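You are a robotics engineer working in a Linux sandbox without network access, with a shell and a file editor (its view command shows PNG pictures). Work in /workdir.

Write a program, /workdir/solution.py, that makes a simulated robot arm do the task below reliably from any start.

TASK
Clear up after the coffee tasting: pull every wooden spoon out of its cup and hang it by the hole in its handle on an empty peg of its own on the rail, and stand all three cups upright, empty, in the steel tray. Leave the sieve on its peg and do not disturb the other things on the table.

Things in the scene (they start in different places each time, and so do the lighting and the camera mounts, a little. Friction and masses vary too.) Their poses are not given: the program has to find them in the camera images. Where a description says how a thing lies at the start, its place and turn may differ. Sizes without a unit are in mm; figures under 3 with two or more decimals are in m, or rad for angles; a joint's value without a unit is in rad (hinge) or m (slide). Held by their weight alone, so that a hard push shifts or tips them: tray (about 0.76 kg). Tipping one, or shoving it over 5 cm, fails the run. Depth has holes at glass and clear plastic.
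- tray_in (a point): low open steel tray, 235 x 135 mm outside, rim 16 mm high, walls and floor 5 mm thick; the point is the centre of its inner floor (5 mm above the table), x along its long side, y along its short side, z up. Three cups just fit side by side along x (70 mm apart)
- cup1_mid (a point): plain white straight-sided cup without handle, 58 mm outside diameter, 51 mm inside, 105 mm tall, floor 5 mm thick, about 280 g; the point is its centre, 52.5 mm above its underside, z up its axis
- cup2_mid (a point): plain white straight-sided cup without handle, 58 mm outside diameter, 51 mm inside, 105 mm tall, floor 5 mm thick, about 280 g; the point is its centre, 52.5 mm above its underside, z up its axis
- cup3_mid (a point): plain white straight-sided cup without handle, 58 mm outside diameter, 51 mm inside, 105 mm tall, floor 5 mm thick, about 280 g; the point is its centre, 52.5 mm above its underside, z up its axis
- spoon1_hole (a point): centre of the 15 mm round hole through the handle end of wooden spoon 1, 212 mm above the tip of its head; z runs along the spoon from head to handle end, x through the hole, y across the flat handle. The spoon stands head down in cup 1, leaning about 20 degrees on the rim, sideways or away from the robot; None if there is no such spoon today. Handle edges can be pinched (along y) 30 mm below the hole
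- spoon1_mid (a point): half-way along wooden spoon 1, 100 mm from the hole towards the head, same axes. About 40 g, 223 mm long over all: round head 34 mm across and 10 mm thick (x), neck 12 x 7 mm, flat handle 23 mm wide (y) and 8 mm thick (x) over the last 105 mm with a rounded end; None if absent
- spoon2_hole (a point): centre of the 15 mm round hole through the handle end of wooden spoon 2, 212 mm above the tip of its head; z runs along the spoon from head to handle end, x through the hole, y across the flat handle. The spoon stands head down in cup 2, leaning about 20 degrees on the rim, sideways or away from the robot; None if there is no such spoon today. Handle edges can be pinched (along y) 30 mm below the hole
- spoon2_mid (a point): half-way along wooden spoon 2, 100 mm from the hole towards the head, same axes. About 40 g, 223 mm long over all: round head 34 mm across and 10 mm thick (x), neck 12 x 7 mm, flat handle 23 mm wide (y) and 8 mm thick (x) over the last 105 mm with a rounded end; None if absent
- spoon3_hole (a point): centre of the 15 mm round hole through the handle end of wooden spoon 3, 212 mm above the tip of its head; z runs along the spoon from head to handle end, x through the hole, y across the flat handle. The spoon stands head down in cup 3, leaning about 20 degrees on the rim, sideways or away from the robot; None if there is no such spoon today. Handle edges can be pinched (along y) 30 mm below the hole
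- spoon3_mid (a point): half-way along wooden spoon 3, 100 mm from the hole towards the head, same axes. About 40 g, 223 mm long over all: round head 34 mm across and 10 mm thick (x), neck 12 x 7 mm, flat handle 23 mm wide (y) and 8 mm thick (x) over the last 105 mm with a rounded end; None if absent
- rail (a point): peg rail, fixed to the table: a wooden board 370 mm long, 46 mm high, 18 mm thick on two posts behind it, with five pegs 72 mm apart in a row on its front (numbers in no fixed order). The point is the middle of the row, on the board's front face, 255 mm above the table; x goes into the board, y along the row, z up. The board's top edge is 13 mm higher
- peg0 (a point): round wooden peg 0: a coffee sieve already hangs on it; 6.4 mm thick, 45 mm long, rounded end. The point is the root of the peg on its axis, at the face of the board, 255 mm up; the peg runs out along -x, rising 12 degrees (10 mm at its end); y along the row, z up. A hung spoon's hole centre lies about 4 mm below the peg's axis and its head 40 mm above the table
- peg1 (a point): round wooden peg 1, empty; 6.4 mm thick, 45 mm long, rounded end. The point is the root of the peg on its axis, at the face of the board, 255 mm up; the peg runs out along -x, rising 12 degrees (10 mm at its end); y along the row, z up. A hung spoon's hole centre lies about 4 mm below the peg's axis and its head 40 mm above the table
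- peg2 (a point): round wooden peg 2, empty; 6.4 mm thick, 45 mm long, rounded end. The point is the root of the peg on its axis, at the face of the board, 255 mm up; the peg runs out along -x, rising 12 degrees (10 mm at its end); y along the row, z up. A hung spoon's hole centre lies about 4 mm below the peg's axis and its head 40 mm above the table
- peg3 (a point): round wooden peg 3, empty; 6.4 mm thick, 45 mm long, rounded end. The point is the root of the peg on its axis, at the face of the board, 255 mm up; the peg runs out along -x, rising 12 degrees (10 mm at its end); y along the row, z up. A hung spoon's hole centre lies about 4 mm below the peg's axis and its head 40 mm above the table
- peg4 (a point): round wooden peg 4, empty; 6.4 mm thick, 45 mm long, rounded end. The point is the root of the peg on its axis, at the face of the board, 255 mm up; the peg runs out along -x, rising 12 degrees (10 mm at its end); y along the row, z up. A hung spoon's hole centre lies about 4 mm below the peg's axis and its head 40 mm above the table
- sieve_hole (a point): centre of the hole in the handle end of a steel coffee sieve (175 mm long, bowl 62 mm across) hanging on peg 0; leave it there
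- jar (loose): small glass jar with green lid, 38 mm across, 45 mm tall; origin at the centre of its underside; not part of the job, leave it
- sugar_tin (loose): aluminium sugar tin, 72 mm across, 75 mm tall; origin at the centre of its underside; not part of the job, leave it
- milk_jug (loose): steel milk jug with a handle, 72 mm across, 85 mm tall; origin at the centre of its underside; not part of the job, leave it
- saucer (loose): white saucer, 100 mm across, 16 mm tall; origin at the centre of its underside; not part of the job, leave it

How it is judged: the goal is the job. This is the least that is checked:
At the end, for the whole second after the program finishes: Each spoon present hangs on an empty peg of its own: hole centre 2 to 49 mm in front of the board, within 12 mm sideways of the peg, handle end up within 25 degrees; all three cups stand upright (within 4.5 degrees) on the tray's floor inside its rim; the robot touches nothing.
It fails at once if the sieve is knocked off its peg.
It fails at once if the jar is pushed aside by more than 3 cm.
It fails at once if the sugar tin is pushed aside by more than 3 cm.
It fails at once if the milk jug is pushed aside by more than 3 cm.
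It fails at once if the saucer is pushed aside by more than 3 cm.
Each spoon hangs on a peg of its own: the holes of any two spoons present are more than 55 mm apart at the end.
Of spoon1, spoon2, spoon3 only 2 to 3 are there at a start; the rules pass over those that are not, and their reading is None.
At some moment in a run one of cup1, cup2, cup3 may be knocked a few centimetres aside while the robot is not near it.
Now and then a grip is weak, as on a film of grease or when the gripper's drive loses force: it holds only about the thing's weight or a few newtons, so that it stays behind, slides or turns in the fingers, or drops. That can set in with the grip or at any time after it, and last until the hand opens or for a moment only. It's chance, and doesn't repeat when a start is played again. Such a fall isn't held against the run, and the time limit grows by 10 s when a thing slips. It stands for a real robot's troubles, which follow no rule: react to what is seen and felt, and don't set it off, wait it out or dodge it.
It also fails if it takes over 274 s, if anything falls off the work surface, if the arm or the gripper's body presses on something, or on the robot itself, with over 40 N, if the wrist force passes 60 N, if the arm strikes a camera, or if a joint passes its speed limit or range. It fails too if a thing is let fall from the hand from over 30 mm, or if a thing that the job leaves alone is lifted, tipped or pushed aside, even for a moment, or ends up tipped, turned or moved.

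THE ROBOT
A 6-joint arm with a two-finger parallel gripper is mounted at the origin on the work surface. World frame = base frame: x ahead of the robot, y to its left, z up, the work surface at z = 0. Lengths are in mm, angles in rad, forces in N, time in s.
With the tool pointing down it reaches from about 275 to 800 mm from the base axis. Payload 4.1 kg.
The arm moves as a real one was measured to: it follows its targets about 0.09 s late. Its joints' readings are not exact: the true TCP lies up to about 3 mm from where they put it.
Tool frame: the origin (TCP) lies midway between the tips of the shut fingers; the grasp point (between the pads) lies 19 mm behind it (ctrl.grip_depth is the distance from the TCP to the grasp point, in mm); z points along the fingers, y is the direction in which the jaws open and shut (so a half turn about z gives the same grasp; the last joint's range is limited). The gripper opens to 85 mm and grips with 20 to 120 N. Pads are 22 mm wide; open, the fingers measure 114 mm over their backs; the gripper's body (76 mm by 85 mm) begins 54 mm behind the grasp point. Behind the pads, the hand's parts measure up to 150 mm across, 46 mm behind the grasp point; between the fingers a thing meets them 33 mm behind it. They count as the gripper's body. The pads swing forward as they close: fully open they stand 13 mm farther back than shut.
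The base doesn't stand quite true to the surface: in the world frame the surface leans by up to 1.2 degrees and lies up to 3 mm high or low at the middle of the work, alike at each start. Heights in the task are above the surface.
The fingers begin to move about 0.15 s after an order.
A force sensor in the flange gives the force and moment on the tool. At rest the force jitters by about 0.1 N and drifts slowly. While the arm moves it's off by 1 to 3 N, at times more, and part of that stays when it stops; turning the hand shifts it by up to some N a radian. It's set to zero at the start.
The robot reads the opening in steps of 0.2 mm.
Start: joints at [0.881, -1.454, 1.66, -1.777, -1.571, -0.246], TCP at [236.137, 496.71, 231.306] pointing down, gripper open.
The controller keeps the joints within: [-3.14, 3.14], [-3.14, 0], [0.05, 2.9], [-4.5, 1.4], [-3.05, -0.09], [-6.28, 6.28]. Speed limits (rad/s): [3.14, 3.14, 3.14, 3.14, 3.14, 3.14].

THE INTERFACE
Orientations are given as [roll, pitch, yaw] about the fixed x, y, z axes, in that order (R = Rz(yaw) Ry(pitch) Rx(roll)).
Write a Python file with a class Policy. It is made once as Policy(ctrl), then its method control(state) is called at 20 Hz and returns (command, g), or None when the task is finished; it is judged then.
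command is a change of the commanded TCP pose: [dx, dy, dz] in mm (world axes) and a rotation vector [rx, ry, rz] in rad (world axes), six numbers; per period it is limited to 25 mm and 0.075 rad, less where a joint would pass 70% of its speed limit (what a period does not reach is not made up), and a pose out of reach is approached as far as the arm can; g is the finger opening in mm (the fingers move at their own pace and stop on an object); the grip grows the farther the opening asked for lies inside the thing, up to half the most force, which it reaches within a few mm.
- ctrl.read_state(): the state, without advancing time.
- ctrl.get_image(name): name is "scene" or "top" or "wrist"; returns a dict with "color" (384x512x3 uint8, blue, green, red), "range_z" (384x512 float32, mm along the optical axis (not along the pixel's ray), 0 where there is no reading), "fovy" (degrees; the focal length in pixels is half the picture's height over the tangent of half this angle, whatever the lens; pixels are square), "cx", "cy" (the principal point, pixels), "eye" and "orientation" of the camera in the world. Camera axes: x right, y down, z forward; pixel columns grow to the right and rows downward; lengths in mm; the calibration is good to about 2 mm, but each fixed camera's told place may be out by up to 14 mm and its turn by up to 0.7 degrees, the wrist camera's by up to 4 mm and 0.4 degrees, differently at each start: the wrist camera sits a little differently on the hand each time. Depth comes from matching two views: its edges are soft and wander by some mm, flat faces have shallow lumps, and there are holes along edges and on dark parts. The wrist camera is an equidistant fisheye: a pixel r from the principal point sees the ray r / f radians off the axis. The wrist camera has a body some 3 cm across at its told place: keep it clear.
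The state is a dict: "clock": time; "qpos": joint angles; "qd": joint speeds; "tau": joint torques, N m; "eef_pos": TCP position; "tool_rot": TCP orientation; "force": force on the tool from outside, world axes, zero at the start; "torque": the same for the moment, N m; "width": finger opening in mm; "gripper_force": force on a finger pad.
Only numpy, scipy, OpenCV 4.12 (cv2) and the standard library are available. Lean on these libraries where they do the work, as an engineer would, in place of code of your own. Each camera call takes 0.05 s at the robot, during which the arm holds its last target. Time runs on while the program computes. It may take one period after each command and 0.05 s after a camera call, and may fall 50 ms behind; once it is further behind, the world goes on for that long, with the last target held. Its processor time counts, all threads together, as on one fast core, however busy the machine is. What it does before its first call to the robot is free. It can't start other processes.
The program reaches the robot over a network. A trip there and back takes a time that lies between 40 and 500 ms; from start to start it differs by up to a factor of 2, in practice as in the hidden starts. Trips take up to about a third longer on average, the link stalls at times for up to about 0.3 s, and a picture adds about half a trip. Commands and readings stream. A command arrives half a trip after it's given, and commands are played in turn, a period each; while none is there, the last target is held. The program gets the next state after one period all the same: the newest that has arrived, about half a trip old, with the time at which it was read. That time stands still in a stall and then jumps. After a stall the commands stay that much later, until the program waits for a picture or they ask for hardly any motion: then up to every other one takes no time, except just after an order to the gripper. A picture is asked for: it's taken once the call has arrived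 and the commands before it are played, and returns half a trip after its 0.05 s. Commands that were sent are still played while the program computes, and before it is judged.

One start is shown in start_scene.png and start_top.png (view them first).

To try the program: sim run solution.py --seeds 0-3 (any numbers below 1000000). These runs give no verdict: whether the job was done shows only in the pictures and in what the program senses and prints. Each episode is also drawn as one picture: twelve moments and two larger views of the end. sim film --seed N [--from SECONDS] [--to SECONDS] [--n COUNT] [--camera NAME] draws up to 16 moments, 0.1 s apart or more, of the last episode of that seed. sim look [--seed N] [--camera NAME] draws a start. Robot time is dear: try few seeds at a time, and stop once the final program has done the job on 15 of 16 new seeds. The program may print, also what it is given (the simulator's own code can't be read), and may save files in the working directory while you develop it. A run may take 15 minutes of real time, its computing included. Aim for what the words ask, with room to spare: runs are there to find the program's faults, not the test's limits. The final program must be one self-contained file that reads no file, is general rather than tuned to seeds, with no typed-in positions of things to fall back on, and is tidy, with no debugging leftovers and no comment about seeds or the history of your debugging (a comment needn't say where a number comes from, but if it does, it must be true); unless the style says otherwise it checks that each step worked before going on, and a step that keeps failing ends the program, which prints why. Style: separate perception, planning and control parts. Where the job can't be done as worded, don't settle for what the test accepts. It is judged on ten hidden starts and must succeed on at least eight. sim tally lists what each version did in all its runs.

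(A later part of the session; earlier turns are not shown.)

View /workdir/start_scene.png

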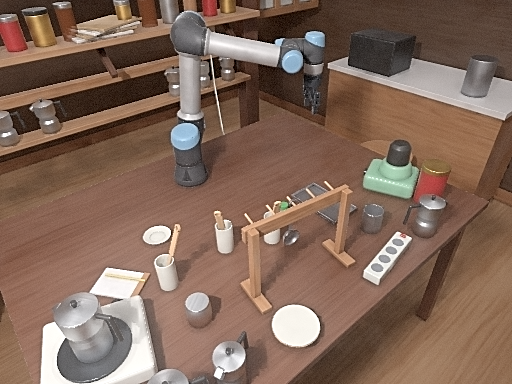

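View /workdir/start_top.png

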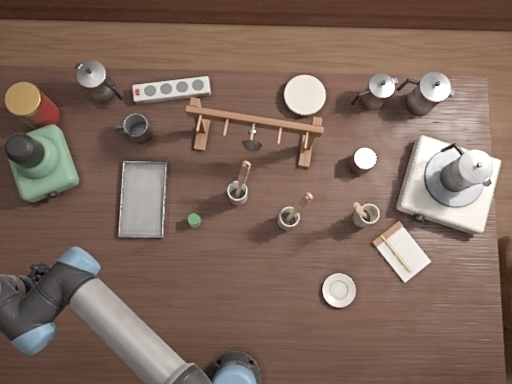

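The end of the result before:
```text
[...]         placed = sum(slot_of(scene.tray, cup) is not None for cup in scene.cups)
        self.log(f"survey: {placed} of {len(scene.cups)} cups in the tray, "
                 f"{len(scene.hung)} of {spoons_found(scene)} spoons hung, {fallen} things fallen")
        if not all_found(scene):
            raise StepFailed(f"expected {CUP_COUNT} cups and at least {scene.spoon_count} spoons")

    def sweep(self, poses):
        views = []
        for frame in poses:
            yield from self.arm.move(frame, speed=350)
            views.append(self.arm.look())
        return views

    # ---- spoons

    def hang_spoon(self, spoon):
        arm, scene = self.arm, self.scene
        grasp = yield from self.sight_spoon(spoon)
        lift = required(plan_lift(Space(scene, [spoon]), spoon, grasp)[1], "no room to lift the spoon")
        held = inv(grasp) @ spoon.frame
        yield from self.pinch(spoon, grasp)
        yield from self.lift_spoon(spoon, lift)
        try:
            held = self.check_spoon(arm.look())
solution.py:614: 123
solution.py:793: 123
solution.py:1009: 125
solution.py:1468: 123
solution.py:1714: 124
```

```bash
cd /workdir && awk 'length>120 {print FILENAME":"FNR": "$0}' solution.py; grep -n "TOUCH_LEAD\|def robust_fit\|robust_fit(" solution.py; wc -l solution.py; cat dev/ed.py; sim tally | tail -30
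```

```bash
cd /workdir && sed -n 1,620p solution.py
```

```text
solution.py:614:         if unexplained and spoons_found(scene) < scene.spoon_count and (frame := fit_fallen_spoon(lump, wood)) is not None:
solution.py:793:         from_table = np.minimum((hand[..., 2] - spheres[:, 3])[:, bulky].min(axis=1), arm[..., 2].min(axis=1) - ARM_RADIUS)
solution.py:1009:             if (between(norm(centres[:, :2], axis=1), BASE_ZONE + 30, 750).all() and not over_tray(scene.tray, centres).any()
solution.py:1468:             if not cup.upright and (plan_slanted_grasp(scene, cup) is not None or not (scene.spoons or choose_cup(scene))):
solution.py:1714:             held = required(measure_held_cup(view) if arm.holds_something() else None, "the cup slipped out of the fingers")
227:def robust_fit(residuals, start, scale=1.0):
240:    return frame @ correction(robust_fit(lambda v: distance(local(correction(v), points)), np.zeros(len(free))))
394:        centre = robust_fit(lambda c: norm(rim[:, :2] - c, axis=1) - ring_radius, centre)
1241:TOUCH_LEAD = 0.9
1360:            yield from self.step_to(self.row - np.array([0, 0, np.clip(TOUCH_LEAD - lead, 0, 0.3), 0, 0, 0]))
1361:        yield from self.step_to(self.row + np.array([0, 0, 1.2 * TOUCH_LEAD, 0, 0, 0]))
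1801 solution.py
s=open('/workdir/solution.py').read()
def rep(a,b):
    global s
    assert s.count(a)==1,(s.count(a),a)
    s=s.replace(a,b)
def span(a,b,new):
    global s
    i=s.index(a); j=s.index(b,i) if b else len(s)
    s=s[:i]+new+s[j:]
def save(): open('/workdir/solution.py','w').write(s)
versions 1-1: 2 runs
version 2, dev/dump1.py: 3 runs, on seeds 1-3; peak wrist force 3 N, highest fall 0 mm, largest shift of a thing to be left alone 0 mm
version 3, dbg.py: 1 runs, on seeds 1; peak wrist force 14 N, highest fall 0 mm, largest shift of a thing to be left alone 0 mm
version 4, dbg.py: 4 runs, on seeds 2-5; peak wrist force 23 N, highest fall 0 mm, largest shift of a thing to be left alone 0 mm
version 5, dbg.py: 4 runs, on seeds 6-9; peak wrist force 70 N, highest fall 140 mm, largest shift of a thing to be left alone 7 mm
version 6, dbg.py: 4 runs, on seeds 6-9; peak wrist force 22 N, highest fall 140 mm, largest shift of a thing to be left alone 0 mm
version 7, dbg2.py: 2 runs, on seeds 10-11; peak wrist force 44 N, highest fall 0 mm, largest shift of a thing to be left alone 0 mm
version 8, dbg.py: 2 runs, on seeds 7-8; peak wrist force 14 N, highest fall 138 mm, largest shift of a thing to be left alone 0 mm
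version 9, dbg.py: 2 runs, on seeds 12-13; peak wrist force 11 N, highest fall 0 mm, largest shift of a thing to be left alone 0 mm
version 10, dbg2.py: 2 runs, on seeds 10-11; peak wrist force 18 N, highest fall 1 mm, largest shift of a thing to be left alone 0 mm
version 11, dbg2.py: 2 runs, on seeds 14-15; peak wrist force 62 N, highest fall 9 mm, largest shift of a thing to be left alone 0 mm
version 12, dbg.py: 2 runs, on seeds 16-17; peak wrist force 11 N, highest fall 0 mm, largest shift of a thing to be left alone 0 mm
version 13, dbg2.py: 2 runs, on seeds 14-15; peak wrist force 18 N, highest fall 17 mm, largest shift of a thing to be left alone 0 mm
The program as it stands hasn't run.
```

```text
"""Clear up after the coffee tasting: hang the spoons on the rail, stand the cups in the tray.

Parts: geometry, perception (wrist camera), planning, control, and the job that uses them.
Lengths are in mm, angles in rad. Poses are 4x4 matrices in the table frame: the base frame,
levelled so that the measured work surface is z = 0.
"""
from collections import Counter
from dataclasses import dataclass, field

import cv2
import numpy as np
from numpy.linalg import inv, norm
from scipy import sparse
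from scipy.optimize import least_squares
from scipy.sparse.csgraph import connected_components, dijkstra
from scipy.spatial import cKDTree
from scipy.spatial.transform import Rotation

cv2.setNumThreads(1)

# Cup frame: origin at the centre of its underside, z up its axis.
CUP_COUNT, CUP_RADIUS, CUP_HEIGHT, CUP_WALL, CUP_FLOOR = 3, 29.0, 105.0, 3.5, 5.0
# Spoon frame: origin in the hole, z towards the handle end, x through the hole away from the viewer.
HANDLE_WIDTH, HANDLE_THICKNESS, HOLE_RADIUS = 23.0, 8.0, 7.5
HANDLE_END, HANDLE_START, HEAD_CENTRE, HEAD_RADIUS, NECK_WIDTH = 11.0, -94.0, -195.0, 17.0, 12.0
# Rail frame: origin on the board's face in the middle of the peg row, x into the board.
PEG_HEIGHT, BOARD_TOP, BOARD_LENGTH = 255.0, 13.0, 370.0
PEG_OFFSETS = 72.0 * np.arange(-2, 3)
PEG_LENGTH, PEG_RADIUS, PEG_RISE = 45.0, 3.2, np.radians(12)
# Tray frame: origin on the table under its centre, x along its long side.
TRAY_HALF, TRAY_WALL, TRAY_FLOOR, TRAY_RIM = np.array([117.5, 67.5]), 5.0, 5.0, 16.0
SLOT_OFFSETS = 70.0 * np.arange(-1, 2)

FULLY_OPEN, PAD_HALF_WIDTH = 85.0, 11.0
END_ON_ANGLE = np.radians(38)  # a gripped spoon at about this angle to the tool points at the wrist camera
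BASE_ZONE = 250.0  # what is seen nearer to the base axis than this is the robot itself
LEAST_SPOONS = 2
PERIOD = 0.05
UP = np.array([0.0, 0.0, 1.0])


class StepFailed(Exception):
    """A step did not have the expected result; the message says why."""


# ====================================================================== geometry

def pose(position=(0, 0, 0), roll=0.0, pitch=0.0, yaw=0.0):
    frame = np.eye(4)
    frame[:3, :3] = Rotation.from_euler("xyz", [roll, pitch, yaw]).as_matrix()
    frame[:3, 3] = position
    return frame


def pose_from_axes(position, z_axis, x_hint):
    z = z_axis / norm(z_axis)
    x = x_hint - z * (x_hint @ z)
    x = x / norm(x)
    frame = np.eye(4)
    frame[:3] = np.column_stack([x, np.cross(z, x), z, position])
    return frame


def tool_pose(position, yaw=0.0, tilt=0.0):
    """Tool pointing down with its camera side towards `yaw`, then tipped that way by `tilt`."""
    return pose(position, np.pi, -tilt, yaw)


def shifted(frame, offset):
    return pose(offset) @ frame


def apply(frame, points):
    return np.asarray(points, float) @ frame[:3, :3].T + frame[:3, 3]


def local(frame, points):
    return (np.asarray(points, float) - frame[:3, 3]) @ frame[:3, :3]


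def heading(frame):
    return np.arctan2(frame[1, 0], frame[0, 0])


def wrap(angle):
    return (angle + np.pi) % (2 * np.pi) - np.pi


def gap(a, b):
    """Distance and angle between two poses."""
    return norm(a[:3, 3] - b[:3, 3]), Rotation.from_matrix(a[:3, :3].T @ b[:3, :3]).magnitude()


def is_near(a, b, distance, angle):
    return np.all(np.less(gap(a, b), (distance, angle)))


def between(values, low, high):
    return (values > low) & (values < high)


# ==================================================================== perception

@dataclass
class View:
    """One wrist picture as a point cloud, without the hand's own parts."""
    points: np.ndarray
    colours: np.ndarray
    tool: np.ndarray

    def moved(self, frame):
        return View(apply(frame, self.points), self.colours, frame @ self.tool)


@dataclass(eq=False)
class Cup:
    frame: np.ndarray

    @property
    def xy(self):
        return self.frame[:2, 3]

    @property
    def upright(self):
        return self.frame[2, 2] > 0.9


@dataclass(eq=False)
class Spoon:
    frame: np.ndarray
    cup: Cup = None                                # None for one that has fallen


@dataclass
class Scene:
    rail: np.ndarray
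    tray: np.ndarray
    sieve_peg: int
    first_seen: cKDTree = None                     # the fixtures of the first survey
    fixtures: np.ndarray = None                    # points of everything that stays where it is
    spoon_count: int = LEAST_SPOONS
    cups: list = field(default_factory=list)
    spoons: list = field(default_factory=list)     # those not yet hung
    hung: dict = field(default_factory=dict)       # peg number -> pose of its spoon


def unproject(image):
    """Camera-frame points and colours of the fisheye picture, less the smeared pixels along depth edges."""
    depth = cv2.medianBlur(image["range_z"], 3)
    focal = len(depth) / 2 / np.tan(np.radians(image["fovy"]) / 2)
    step = cv2.morphologyEx(depth, cv2.MORPH_GRADIENT, cv2.getStructuringElement(cv2.MORPH_CROSS, (3, 3)))
    v, u = np.nonzero(between(depth, 40, 1100) & (step < 9 * depth / focal + 1))
    x, y = (u - image["cx"]) / focal, (v - image["cy"]) / focal
    angle = np.hypot(x, y) + 1e-9
    spread = np.tan(angle) / angle
    return np.column_stack([x * spread, y * spread, np.ones(len(x))]) * depth[v, u, None], image["color"][v, u]


def told_camera(image):
    return pose(image["eye"], *image["orientation"])


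def camera_correction(image, tool):
    """Tool-frame shift of the camera that makes a pad of the open hand appear where it really is."""
    x, y, z = local(tool, apply(told_camera(image), unproject(image)[0])).T
    pad = between(z, -42, -22)
    face = pad & (np.abs(x) < 5) & (np.abs(y - FULLY_OPEN / 2) < 7)
    if face.sum() < 100:
        raise StepFailed("the finger pad is not in view")
    face_y = np.median(y[face])
    edge = pad & between(y - face_y, 1.5, 6) & (np.abs(x - PAD_HALF_WIDTH) < 7)
    if edge.sum() < 50:
        raise StepFailed("the finger pad is not in view")
    return np.array([PAD_HALF_WIDTH - np.median(x[edge]), FULLY_OPEN / 2 - face_y, 0])


def make_view(image, camera, tool, opening):
    points, colours = unproject(image)
    x, y, z = apply(inv(tool) @ camera, points).T
    x, y = np.abs(x), np.abs(y)
    fingers = (x < np.where(z > -40, PAD_HALF_WIDTH + 3, 27)) & between(y, opening / 2 - 1.5, 90) & (z < 5)
    palm = (x < 48) & (y < 90) & (z < -50)
    keep = ~(palm | fingers)
    return View(apply(camera, points[keep]), colours[keep], tool)


def thin_out(points, count):
    return points[::max(1, len(points) // count)]


def voxels(points, size, min_count=1):
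    """Centres of the grid cells that hold at least `min_count` points."""
    shape = (1024,) * 3
    cells = np.clip(np.floor(points / size).astype(int) + 512, 0, 1023)
    keys, counts = np.unique(np.ravel_multi_index(cells.T, shape), return_counts=True)
    return (np.column_stack(np.unravel_index(keys[counts >= min_count], shape)) - 511.5) * size


def clusters(points, size=4.0):
    """Split points into connected lumps, largest first."""
    cells = voxels(points, size)
    if len(cells) == 0:
        return []
    tree = cKDTree(cells)
    _, labels = connected_components(tree.sparse_distance_matrix(tree, 2.1 * size), directed=False)
    owner = labels[tree.query(points)[1]]
    return [points[owner == k] for k in np.argsort(-np.bincount(owner))]


class PlanGrid:
    """Top-down raster of the work area."""
    CELL, CORNER, SHAPE = 2.0, np.array([100.0, -650.0]), (430, 650)

    @classmethod
    def mark(cls, points):
        cells = np.round((points[:, :2] - cls.CORNER) / cls.CELL).astype(int)
        cells = cells[np.all((cells >= 0) & (cells < cls.SHAPE), axis=1)]
        grid = np.zeros(cls.SHAPE, np.uint8)
        grid[cells[:, 0], cells[:, 1]] = 1
        return grid

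    @classmethod
    def place(cls, cells):
        return np.asarray(cells) * cls.CELL + cls.CORNER


def robust_fit(residuals, start, scale=1.0):
    return least_squares(residuals, start, loss="cauchy", f_scale=scale, max_nfev=40).x


def fit_shape(distance, frame, points, free=range(6)):
    """Move `frame` until the points lie on the shape; `free` picks from x, y, z, roll, pitch, yaw."""
    points, free = local(frame, thin_out(points, 700)), list(free)

    def correction(values):
        change = np.zeros(6)
        change[free] = values
        return pose(change[:3], *(change[3:] / 50))

    return frame @ correction(robust_fit(lambda v: distance(local(correction(v), points)), np.zeros(len(free))))


def match(distance, frame, points):
    """How well the points lie on the shape, from 0 to 1."""
    return np.mean(1 / (1 + (distance(local(frame, points)) / 1.5) ** 2))


def long_axis(points):
    cells = voxels(points, 2.0)
    return np.linalg.svd(thin_out(cells - cells.mean(axis=0), 1000), full_matrices=False)[2][0]


def fit_surface(points):
    """Pose of the plane formed by the points near z = 0."""
    points = thin_out(points[np.abs(points[:, 2]) < 25], 8000)
    if len(points) < 500:
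        raise StepFailed("the work surface is not in view")
    terms = np.column_stack([points[:, :2], np.ones(len(points))])
    inliers = np.ones(len(points), bool)
    for band in (10, 5, 3, 2, 2, 2):
        plane = np.linalg.lstsq(terms[inliers], points[inliers, 2], rcond=None)[0]
        inliers = np.abs(terms @ plane - points[:, 2]) < band
    return pose_from_axes([0, 0, plane[2]], np.array([-plane[0], -plane[1], 1]), np.array([1.0, 0, 0]))


def levelled(view):
    """The view's points with heights measured from the surface as this very view sees it."""
    return np.column_stack([view.points[:, :2], local(fit_surface(view.points), view.points)[:, 2]])


# ---- rail

def find_rail(points):
    lumps = clusters(points[between(points[:, 2], PEG_HEIGHT - 28, PEG_HEIGHT + BOARD_TOP + 5)])
    for lump in lumps[:3]:
        face = lump[lump[:, 2] < PEG_HEIGHT - 6]
        if len(face) < 200:
            continue
        dx, dy, x, y = cv2.fitLine(np.float32(thin_out(face, 2000)[:, :2]), cv2.DIST_WELSCH, 0, 0.01, 0.001).ravel()
        inward = np.array([dy, -dx]) * np.sign(dy * x - dx * y)
        rail = pose([x, y, PEG_HEIGHT], yaw=np.arctan2(inward[1], inward[0]))
        seen = local(rail, lump)
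        low, high = np.percentile(seen[between(seen[:, 0], -3, 15), 1], [0.3, 99.7])
        pegs = seen[between(seen[:, 0], -40, -10) & (seen[:, 2] > 0), 1]
        if abs(high - low - BOARD_LENGTH) < 35 and len(pegs) > 50:
            middle, spacing = (low + high) / 2, PEG_OFFSETS[1] - PEG_OFFSETS[0]
            phase = np.angle(np.exp(2j * np.pi * (pegs - middle) / spacing).sum())
            return rail @ pose([0, middle + phase * spacing / (2 * np.pi), 0])
    raise StepFailed("the rail was not found")


def peg_root(rail, peg):
    return rail @ pose([0, PEG_OFFSETS[peg], 0])


def below_peg(points, root):
    """Points of whatever hangs on the peg."""
    x, y, z = local(root, points).T
    return points[between(x, -60, -2) & (np.abs(y) < 24) & between(z, -165, -40)]


def find_sieve_peg(points, rail):
    counts = [len(below_peg(points, peg_root(rail, peg))) for peg in range(len(PEG_OFFSETS))]
    if max(counts) < 100:
        raise StepFailed("the sieve was not found")
    return int(np.argmax(counts))


def measure_peg(view, root):
    """Refine a peg's root from close by: the board's face and top edge, then the peg itself."""
    x, y, z = local(root, view.points).T
    beside = between(np.abs(y), 14, 56)
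    face = beside & (np.abs(x) < 9) & between(z, -22, 5)
    top = beside & between(x, 4, 14) & between(z, BOARD_TOP - 7, BOARD_TOP + 8)
    if face.sum() < 200 or top.sum() < 50:
        raise StepFailed("the board is not in view")
    root = root @ pose([np.median(x[face]), 0, np.median(z[top]) - BOARD_TOP])
    x, y, z = local(root @ pose(pitch=PEG_RISE), view.points).T
    shaft = between(x, 3 - PEG_LENGTH, -12) & (np.abs(y) < 12) & between(z, 0, 7)
    if shaft.sum() < 60:
        raise StepFailed("the peg is not in view")
    return root @ pose([0, np.median(y[shaft]), 0])


# ---- tray

def rim_distance(points):
    return np.max(np.abs(points[:, :2]) - (TRAY_HALF - TRAY_WALL / 2), axis=1)


def refine_tray(points, tray):
    points = points[between(points[:, 2], TRAY_FLOOR + 4, TRAY_RIM + 4)]
    for band in (20, 6):
        rim = points[np.abs(rim_distance(local(tray, points))) < band]
        if len(rim) < 150:
            raise StepFailed("the tray's rim is not in view")
        tray = fit_shape(rim_distance, tray, rim, free=(0, 1, 5))
    return tray


def find_tray(points):
    floor = PlanGrid.mark(points[np.abs(points[:, 2] - TRAY_FLOOR) < 2])
    floor = cv2.morphologyEx(floor, cv2.MORPH_CLOSE, np.ones((2, 2), np.uint8))
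    floor = cv2.morphologyEx(floor, cv2.MORPH_OPEN, cv2.getStructuringElement(cv2.MORPH_ELLIPSE, (15, 15)))
    for outline in cv2.findContours(floor, cv2.RETR_EXTERNAL, cv2.CHAIN_APPROX_SIMPLE)[0]:
        centre, sides, degrees = cv2.minAreaRect(np.float32(PlanGrid.place(outline[:, 0, ::-1])))
        if np.all(np.abs(np.sort(sides)[::-1] - 2 * (TRAY_HALF - TRAY_WALL)) < 25):
            yaw = np.radians(degrees + (0 if sides[0] > sides[1] else 90))
            return refine_tray(points, pose([*centre, 0], yaw=wrap(2 * yaw) / 2))
    raise StepFailed("the tray was not found")


def over_tray(tray, points, margin=0.0):
    return np.all(np.abs(local(tray, points)[..., :2]) < TRAY_HALF + margin, axis=-1)


def floor_height(tray, point):
    return TRAY_FLOOR if over_tray(tray, point) else 0.0


# ---- cups

def cup_distance(points):
    """Signed distance to the cup's surface."""
    r, z = np.hypot(points[:, 0], points[:, 1]), points[:, 2]
    outside = np.column_stack([r - CUP_RADIUS, np.abs(z - CUP_HEIGHT / 2) - CUP_HEIGHT / 2])
    solid = norm(np.maximum(outside, 0), axis=1) + np.minimum(outside.max(axis=1), 0)
    return np.maximum(solid, np.minimum(CUP_RADIUS - CUP_WALL - r, z - CUP_FLOOR))


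def find_upright_cups(points):
    """Rings of the cup's size that end at the height of its rim."""
    ring_radius = CUP_RADIUS - CUP_WALL / 2
    band = points[between(points[:, 2], CUP_HEIGHT - 16, CUP_HEIGHT + 12)]
    radius = np.hypot(*np.mgrid[-22:23, -22:23]) * PlanGrid.CELL
    ring, around = np.abs(radius - ring_radius) < 2.5, (radius < 17) | between(radius, 36, 44)
    marks = cv2.dilate(PlanGrid.mark(band), np.ones((3, 3), np.uint8))
    score = cv2.filter2D(np.float32(marks), -1, np.float32(ring / ring.sum() - around / around.sum()))
    above = points[between(points[:, 2], CUP_HEIGHT + 10, CUP_HEIGHT + 25)]

    def ring_covered(layer, centre):
        spokes = layer[:, :2] - centre
        spokes = spokes[np.abs(norm(spokes, axis=1) - ring_radius) < 3.5]
        return np.mean(np.histogram(np.arctan2(*spokes.T), 24, (-np.pi, np.pi))[0] > 0)

    cups = []
    for _ in range(2 * CUP_COUNT):
        _, best, _, (col, row) = cv2.minMaxLoc(score)
        if best < 0.35:
            break
        cv2.circle(score, (col, row), 22, 0, -1)
        centre = PlanGrid.place([row, col])
        rim = thin_out(band[np.abs(norm(band[:, :2] - centre, axis=1) - ring_radius) < 6], 600)
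        centre = robust_fit(lambda c: norm(rim[:, :2] - c, axis=1) - ring_radius, centre)
        if ring_covered(band, centre) > 0.7 and ring_covered(above, centre) < 0.45:
            cups.append(Cup(pose([*centre, 0])))
    return cups


def fit_lying_cup(lump, towards_mouth=None):
    """Pose (x up) of the cup on its side that these points show, or None."""
    if len(lump) < 200 or not 50 < np.percentile(lump[:, 2], 98) < 75:
        return None
    ridge = lump[lump[:, 2] > np.percentile(lump[:, 2], 98) - 8]
    axis = long_axis(ridge)
    ends = np.percentile((ridge - ridge.mean(axis=0)) @ axis, [1, 99])
    if abs(np.ptp(ends) - CUP_HEIGHT) > 30:
        return None
    centre = ridge.mean(axis=0) + axis * ends.mean() - UP * (CUP_RADIUS - 3)
    fits = [fit_shape(cup_distance, pose_from_axes(centre - way * CUP_HEIGHT / 2, way, UP), lump, free=range(5))
            for way in (axis, -axis) if towards_mouth is None or way @ towards_mouth > 0]
    best = max(fits, key=lambda frame: match(cup_distance, frame, lump))
    return best if match(cup_distance, best, lump) > 0.5 else None


def refind_lying_cup(view, cup):
    """Pose of a fallen cup in a close view of its supposed mouth, which may turn out to be its underside."""
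    points = view.points[view.points[:, 2] > TRAY_RIM + 3]
    lumps = clusters(points[cup_distance(local(cup.frame, points)) < 25])
    if not lumps:
        return None
    x, y, z = local(cup.frame, lumps[0]).T
    closed = np.sum((np.hypot(x, y) < CUP_RADIUS / 2) & (z > CUP_HEIGHT - 20)) > 200
    return fit_lying_cup(lumps[0], cup.frame[:3, 2] * (-1 if closed else 1))


def measure_held_cup(view):
    """Pose of the gripped cup in the tool frame, from its near wall and rim; None if there is none."""
    points = local(view.tool, view.points[view.colours.max(axis=1) > 70])
    near = points[between(points[:, 0], 8, 48) & (np.abs(points[:, 1]) < 20) & between(points[:, 2], -60, 60)]
    if len(near) < 600:
        return None
    rim = np.percentile(near[:, 2], 2)
    wall = near[between(near[:, 2], rim + 8, rim + 70)]
    if len(wall) < 300:
        return None
    mouth = fit_shape(lambda p: np.hypot(p[:, 0], p[:, 1]) - CUP_RADIUS, pose([0, 0, rim], roll=np.pi),
                      wall, free=(0, 1, 4))
    return mouth @ pose([0, 0, -CUP_HEIGHT])


# ---- spoons

def spoon_distance(points):
    """Signed distance to the spoon's surface."""
    x, y, z = points.T
    handle = np.maximum(np.hypot(y, np.maximum(z, 0)) - HANDLE_WIDTH / 2, HANDLE_START - z)
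    neck = np.hypot(y, z - np.clip(z, HEAD_CENTRE, HANDLE_START)) - NECK_WIDTH / 2
    head = np.hypot(y, z - HEAD_CENTRE) - HEAD_RADIUS
    outline = np.maximum(np.minimum(handle, np.minimum(neck, head)), HOLE_RADIUS - np.hypot(y, z))
    outside = np.column_stack([outline, np.abs(x) - HANDLE_THICKNESS / 2])
    return norm(np.maximum(outside, 0), axis=1) + np.minimum(outside.max(axis=1), 0)


def spoon_points(frame):
    grid = np.mgrid[-4:5:8, -15:16:5, -210:12:5].reshape(3, -1).T
    return apply(frame, grid[spoon_distance(grid) < 0.5])


def spoon_width(z):
    return HANDLE_WIDTH if z > HANDLE_START else NECK_WIDTH if z > HEAD_CENTRE + HEAD_RADIUS else 2 * HEAD_RADIUS


def fit_spoon(points, guesses, free=(0, 3, 4, 5)):
    """The best fit of the spoon to points that include its handle, or None if none matches them.
    Each guess is a pair of directions: towards the handle end, and into the handle's visible face."""
    fits = []
    for towards_end, facing in guesses:
        frame = pose_from_axes(np.median(points, axis=0), towards_end, facing)
        for _ in range(2):
            x, y, z = local(frame, points).T
            end = np.percentile(z, 99.7)
            flat = between(z, end - 95, end - 8)
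            if flat.sum() < 30:
                break
            middle = np.mean(np.percentile(y[flat], [2, 98]))
            frame = frame @ pose([np.median(x[flat]) + HANDLE_THICKNESS / 2, middle, end - HANDLE_END])
            frame = fit_shape(spoon_distance, frame, points, free)
        else:
            fits.append((match(spoon_distance, frame, points), frame))
            if fits[-1][0] > 0.9:
                break
    score, frame = max(fits, key=lambda fit: fit[0], default=(0, None))
    return frame if score > 0.5 else None


def find_standing_spoon(points, cup):
    """Pose of the spoon whose handle rises out of this cup, or None."""
    near = between(points[:, 2], CUP_HEIGHT + 15, 238) & (norm(points[:, :2] - cup.xy, axis=1) < 90)
    for lump in clusters(points[near])[:3]:
        if len(lump) < 60 or np.ptp(lump[:, 2]) < 50:
            continue
        axis = long_axis(lump)
        axis *= np.sign(axis[2])
        middle = lump.mean(axis=0)
        foot = middle - axis * (middle[2] - CUP_HEIGHT / 2) / axis[2]
        if norm(foot[:2] - cup.xy) < CUP_RADIUS:
            leaning = pose_from_axes(middle, axis, -UP)
            return fit_spoon(lump, [(axis, (leaning @ pose(yaw=twist))[:3, 0]) for twist in (0, 0.9, -0.9)])
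    return None


def is_wooden(colours):
    hue, saturation, _ = cv2.cvtColor(colours[None], cv2.COLOR_BGR2HSV)[0].T
    return between(hue, 9, 32) & (saturation > 40)


def fit_fallen_spoon(lump, points):
    """Pose of the spoon of which `lump` is a piece, or None; `points` may hold its other pieces."""
    if len(lump) < 80:
        return None
    x, y, z = local(pose_from_axes(lump.mean(axis=0), long_axis(lump), -UP), points).T
    pieces = points[(np.hypot(x, y) < HEAD_RADIUS + 5) & (np.abs(z) < 200)]
    if len(pieces) < 80:
        return None
    face, tree, fits = spoon_points(np.eye(4)), cKDTree(pieces), []
    face = face[face[:, 0] < 0]
    for axis in np.outer([1, -1], long_axis(pieces)):
        middle = pose_from_axes(np.median(pieces, axis=0), axis, -UP)
        tip, end = np.percentile(local(middle, pieces)[:, 2], [0.3, 99.7])
        for hole in (end - HANDLE_END, tip + HEAD_RADIUS - HEAD_CENTRE):  # either end may be hidden
            frame = fit_shape(spoon_distance, middle @ pose([HANDLE_THICKNESS / 2, 0, hole]), pieces)
            covered = np.mean(tree.query(apply(frame, face))[0] < 4)
            fits.append((match(spoon_distance, frame, pieces), covered, frame))
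    on_shape, covered, frame = max(fits, key=lambda fit: fit[0] * fit[1])
    return frame if on_shape > 0.6 and covered > 0.6 and match(spoon_distance, frame, lump) > 0.55 else None


def refind_spoon(view, spoon):
    """Pose of a known spoon in a close view, or None."""
    if spoon.cup:
        return find_standing_spoon(view.points, spoon.cup)
    points = view.points[view.points[:, 2] > 3]
    nearby = local(spoon.frame, points)
    lump = points[(spoon_distance(nearby) < 9) & (nearby[:, 0] < 0)]
    return fit_spoon(lump, [(spoon.frame[:3, 2], spoon.frame[:3, 0])]) if len(lump) > 300 else None


def measure_held_spoon(view, root=None):
    """Pose of the gripped spoon in the tool frame, or None; `root` is a peg that may run through its hole."""
    points = view.points[view.colours.max(axis=1) > 70]
    if root is not None:
        x, y, z = local(root @ pose(pitch=PEG_RISE), points).T
        on_shaft = (x > -PEG_LENGTH - 3) & (np.hypot(y, z) < PEG_RADIUS + 2)
        points = points[~on_shaft & (local(root, points)[:, 0] < -4)]
    points = local(view.tool, points)
    x, y, z = points.T
    lumps = clusters(points[(np.abs(y) < 14) & between(z, -55, 45) & between(x, -70, 52)], 2.0)
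    lumps = [lump for lump in lumps if len(lump) > 300 and np.min(norm(lump + [0, 0, 15], axis=1)) < 45]
    if not lumps:
        return None
    axis = long_axis(lumps[0] * [1, 0, 1])
    axis *= np.sign(axis @ [1, 0, -1])
    if np.ptp(np.percentile(lumps[0] @ axis, [2, 98])) > 25:
        frame = fit_spoon(lumps[0], [(axis, np.cross([0, -1, 0], axis))], free=(0, 4))
        if frame is not None and local(frame, [0, 0, -19])[2] < HANDLE_END + 5:
            return frame
    # A spoon that has swung in the fingers is seen end-on: only the top of its handle shows.
    axis = np.array([np.sin(END_ON_ANGLE), 0, -np.cos(END_ON_ANGLE)])
    points = np.vstack(lumps)
    top = points[points @ axis > np.percentile(points @ axis, 99) - 2]
    if len(top) < 150 or np.ptp(top[:, 1]) < 8:
        return None
    hole = np.mean(np.percentile(top, [5, 95], axis=0), axis=0) * [1, 0, 1] - axis * (HANDLE_END - 1)
    return pose_from_axes(hole, axis, np.cross([0, -1, 0], axis))


def find_hung_spoon(points, root):
    """Pose of the spoon that hangs on the peg, or None."""
    body = local(root, below_peg(points, root))
    handle = body[body[:, 2] > HANDLE_START]
    if len(handle) < 40 or np.ptp(body[:, 2]) < 60:
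        return None
    x, y, z = local(root, points).T
    if np.sum(between(x, -50, -2) & between(np.abs(y), 6, 15) & between(z, -10, 18)) < 8:
        return None
    return root @ pose([np.median(handle[:, 0]) + HANDLE_THICKNESS / 2, 0, 0])


# ---- the whole scene

def without_movables(points, scene):
    for cup in scene.cups:
        points = points[cup_distance(local(cup.frame, points)) > 14]
    for frame in [spoon.frame for spoon in scene.spoons] + list(scene.hung.values()):
        points = points[spoon_distance(local(frame, points)) > 14]
    on_rim = (np.abs(rim_distance(local(scene.tray, points))) < 7) & (points[:, 2] < TRAY_RIM + 2)
    return points[~on_rim & (points[:, 2] > np.where(over_tray(scene.tray, points), TRAY_FLOOR, 0) + 4)]


def filled_down(points, rail):
    """Make things solid down to the table, as their sides are often hidden; not so the board and what it bears."""
    x, y, z = local(rail, points).T
    overhang = between(x, -70, 26) & (np.abs(y) < BOARD_LENGTH / 2 + 12) & (z > 60 - PEG_HEIGHT)
    columns = points[~overhang & between(points[:, 2], 30, 290)]
    filling = np.vstack([columns[columns[:, 2] > height] * [1, 1, 0] + height * UP for height in range(10, 290, 10)])
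    return np.vstack([points, voxels(filling, 5.0)])


def add_fallen(points, wooden, scene):
    """Look for missing cups and spoons among the points that the first survey did not show."""
    def fresh(cloud):
        cloud = without_movables(cloud, scene)
        return cloud[scene.first_seen.query(cloud, distance_upper_bound=7)[0] > 7]

    for lump in clusters(fresh(points[~wooden]))[:10]:
        if len(scene.cups) < CUP_COUNT and (frame := fit_lying_cup(lump)) is not None:
            scene.cups.append(Cup(frame))
    x, y, z = local(scene.rail, points).T
    in_rail = between(x, -6, 55) & (np.abs(y) < BOARD_LENGTH / 2 + 10) & (z > 30 - PEG_HEIGHT)
    wood = fresh(points[wooden & ~in_rail])
    for lump in clusters(wood)[:10]:
        unexplained = len(without_movables(lump, scene)) > len(lump) / 2
        if unexplained and spoons_found(scene) < scene.spoon_count and (frame := fit_fallen_spoon(lump, wood)) is not None:
            scene.spoons.append(Spoon(frame))


def empty_cups(scene):
    return [cup for cup in scene.cups if cup.upright and all(spoon.cup is not cup for spoon in scene.spoons)]
```

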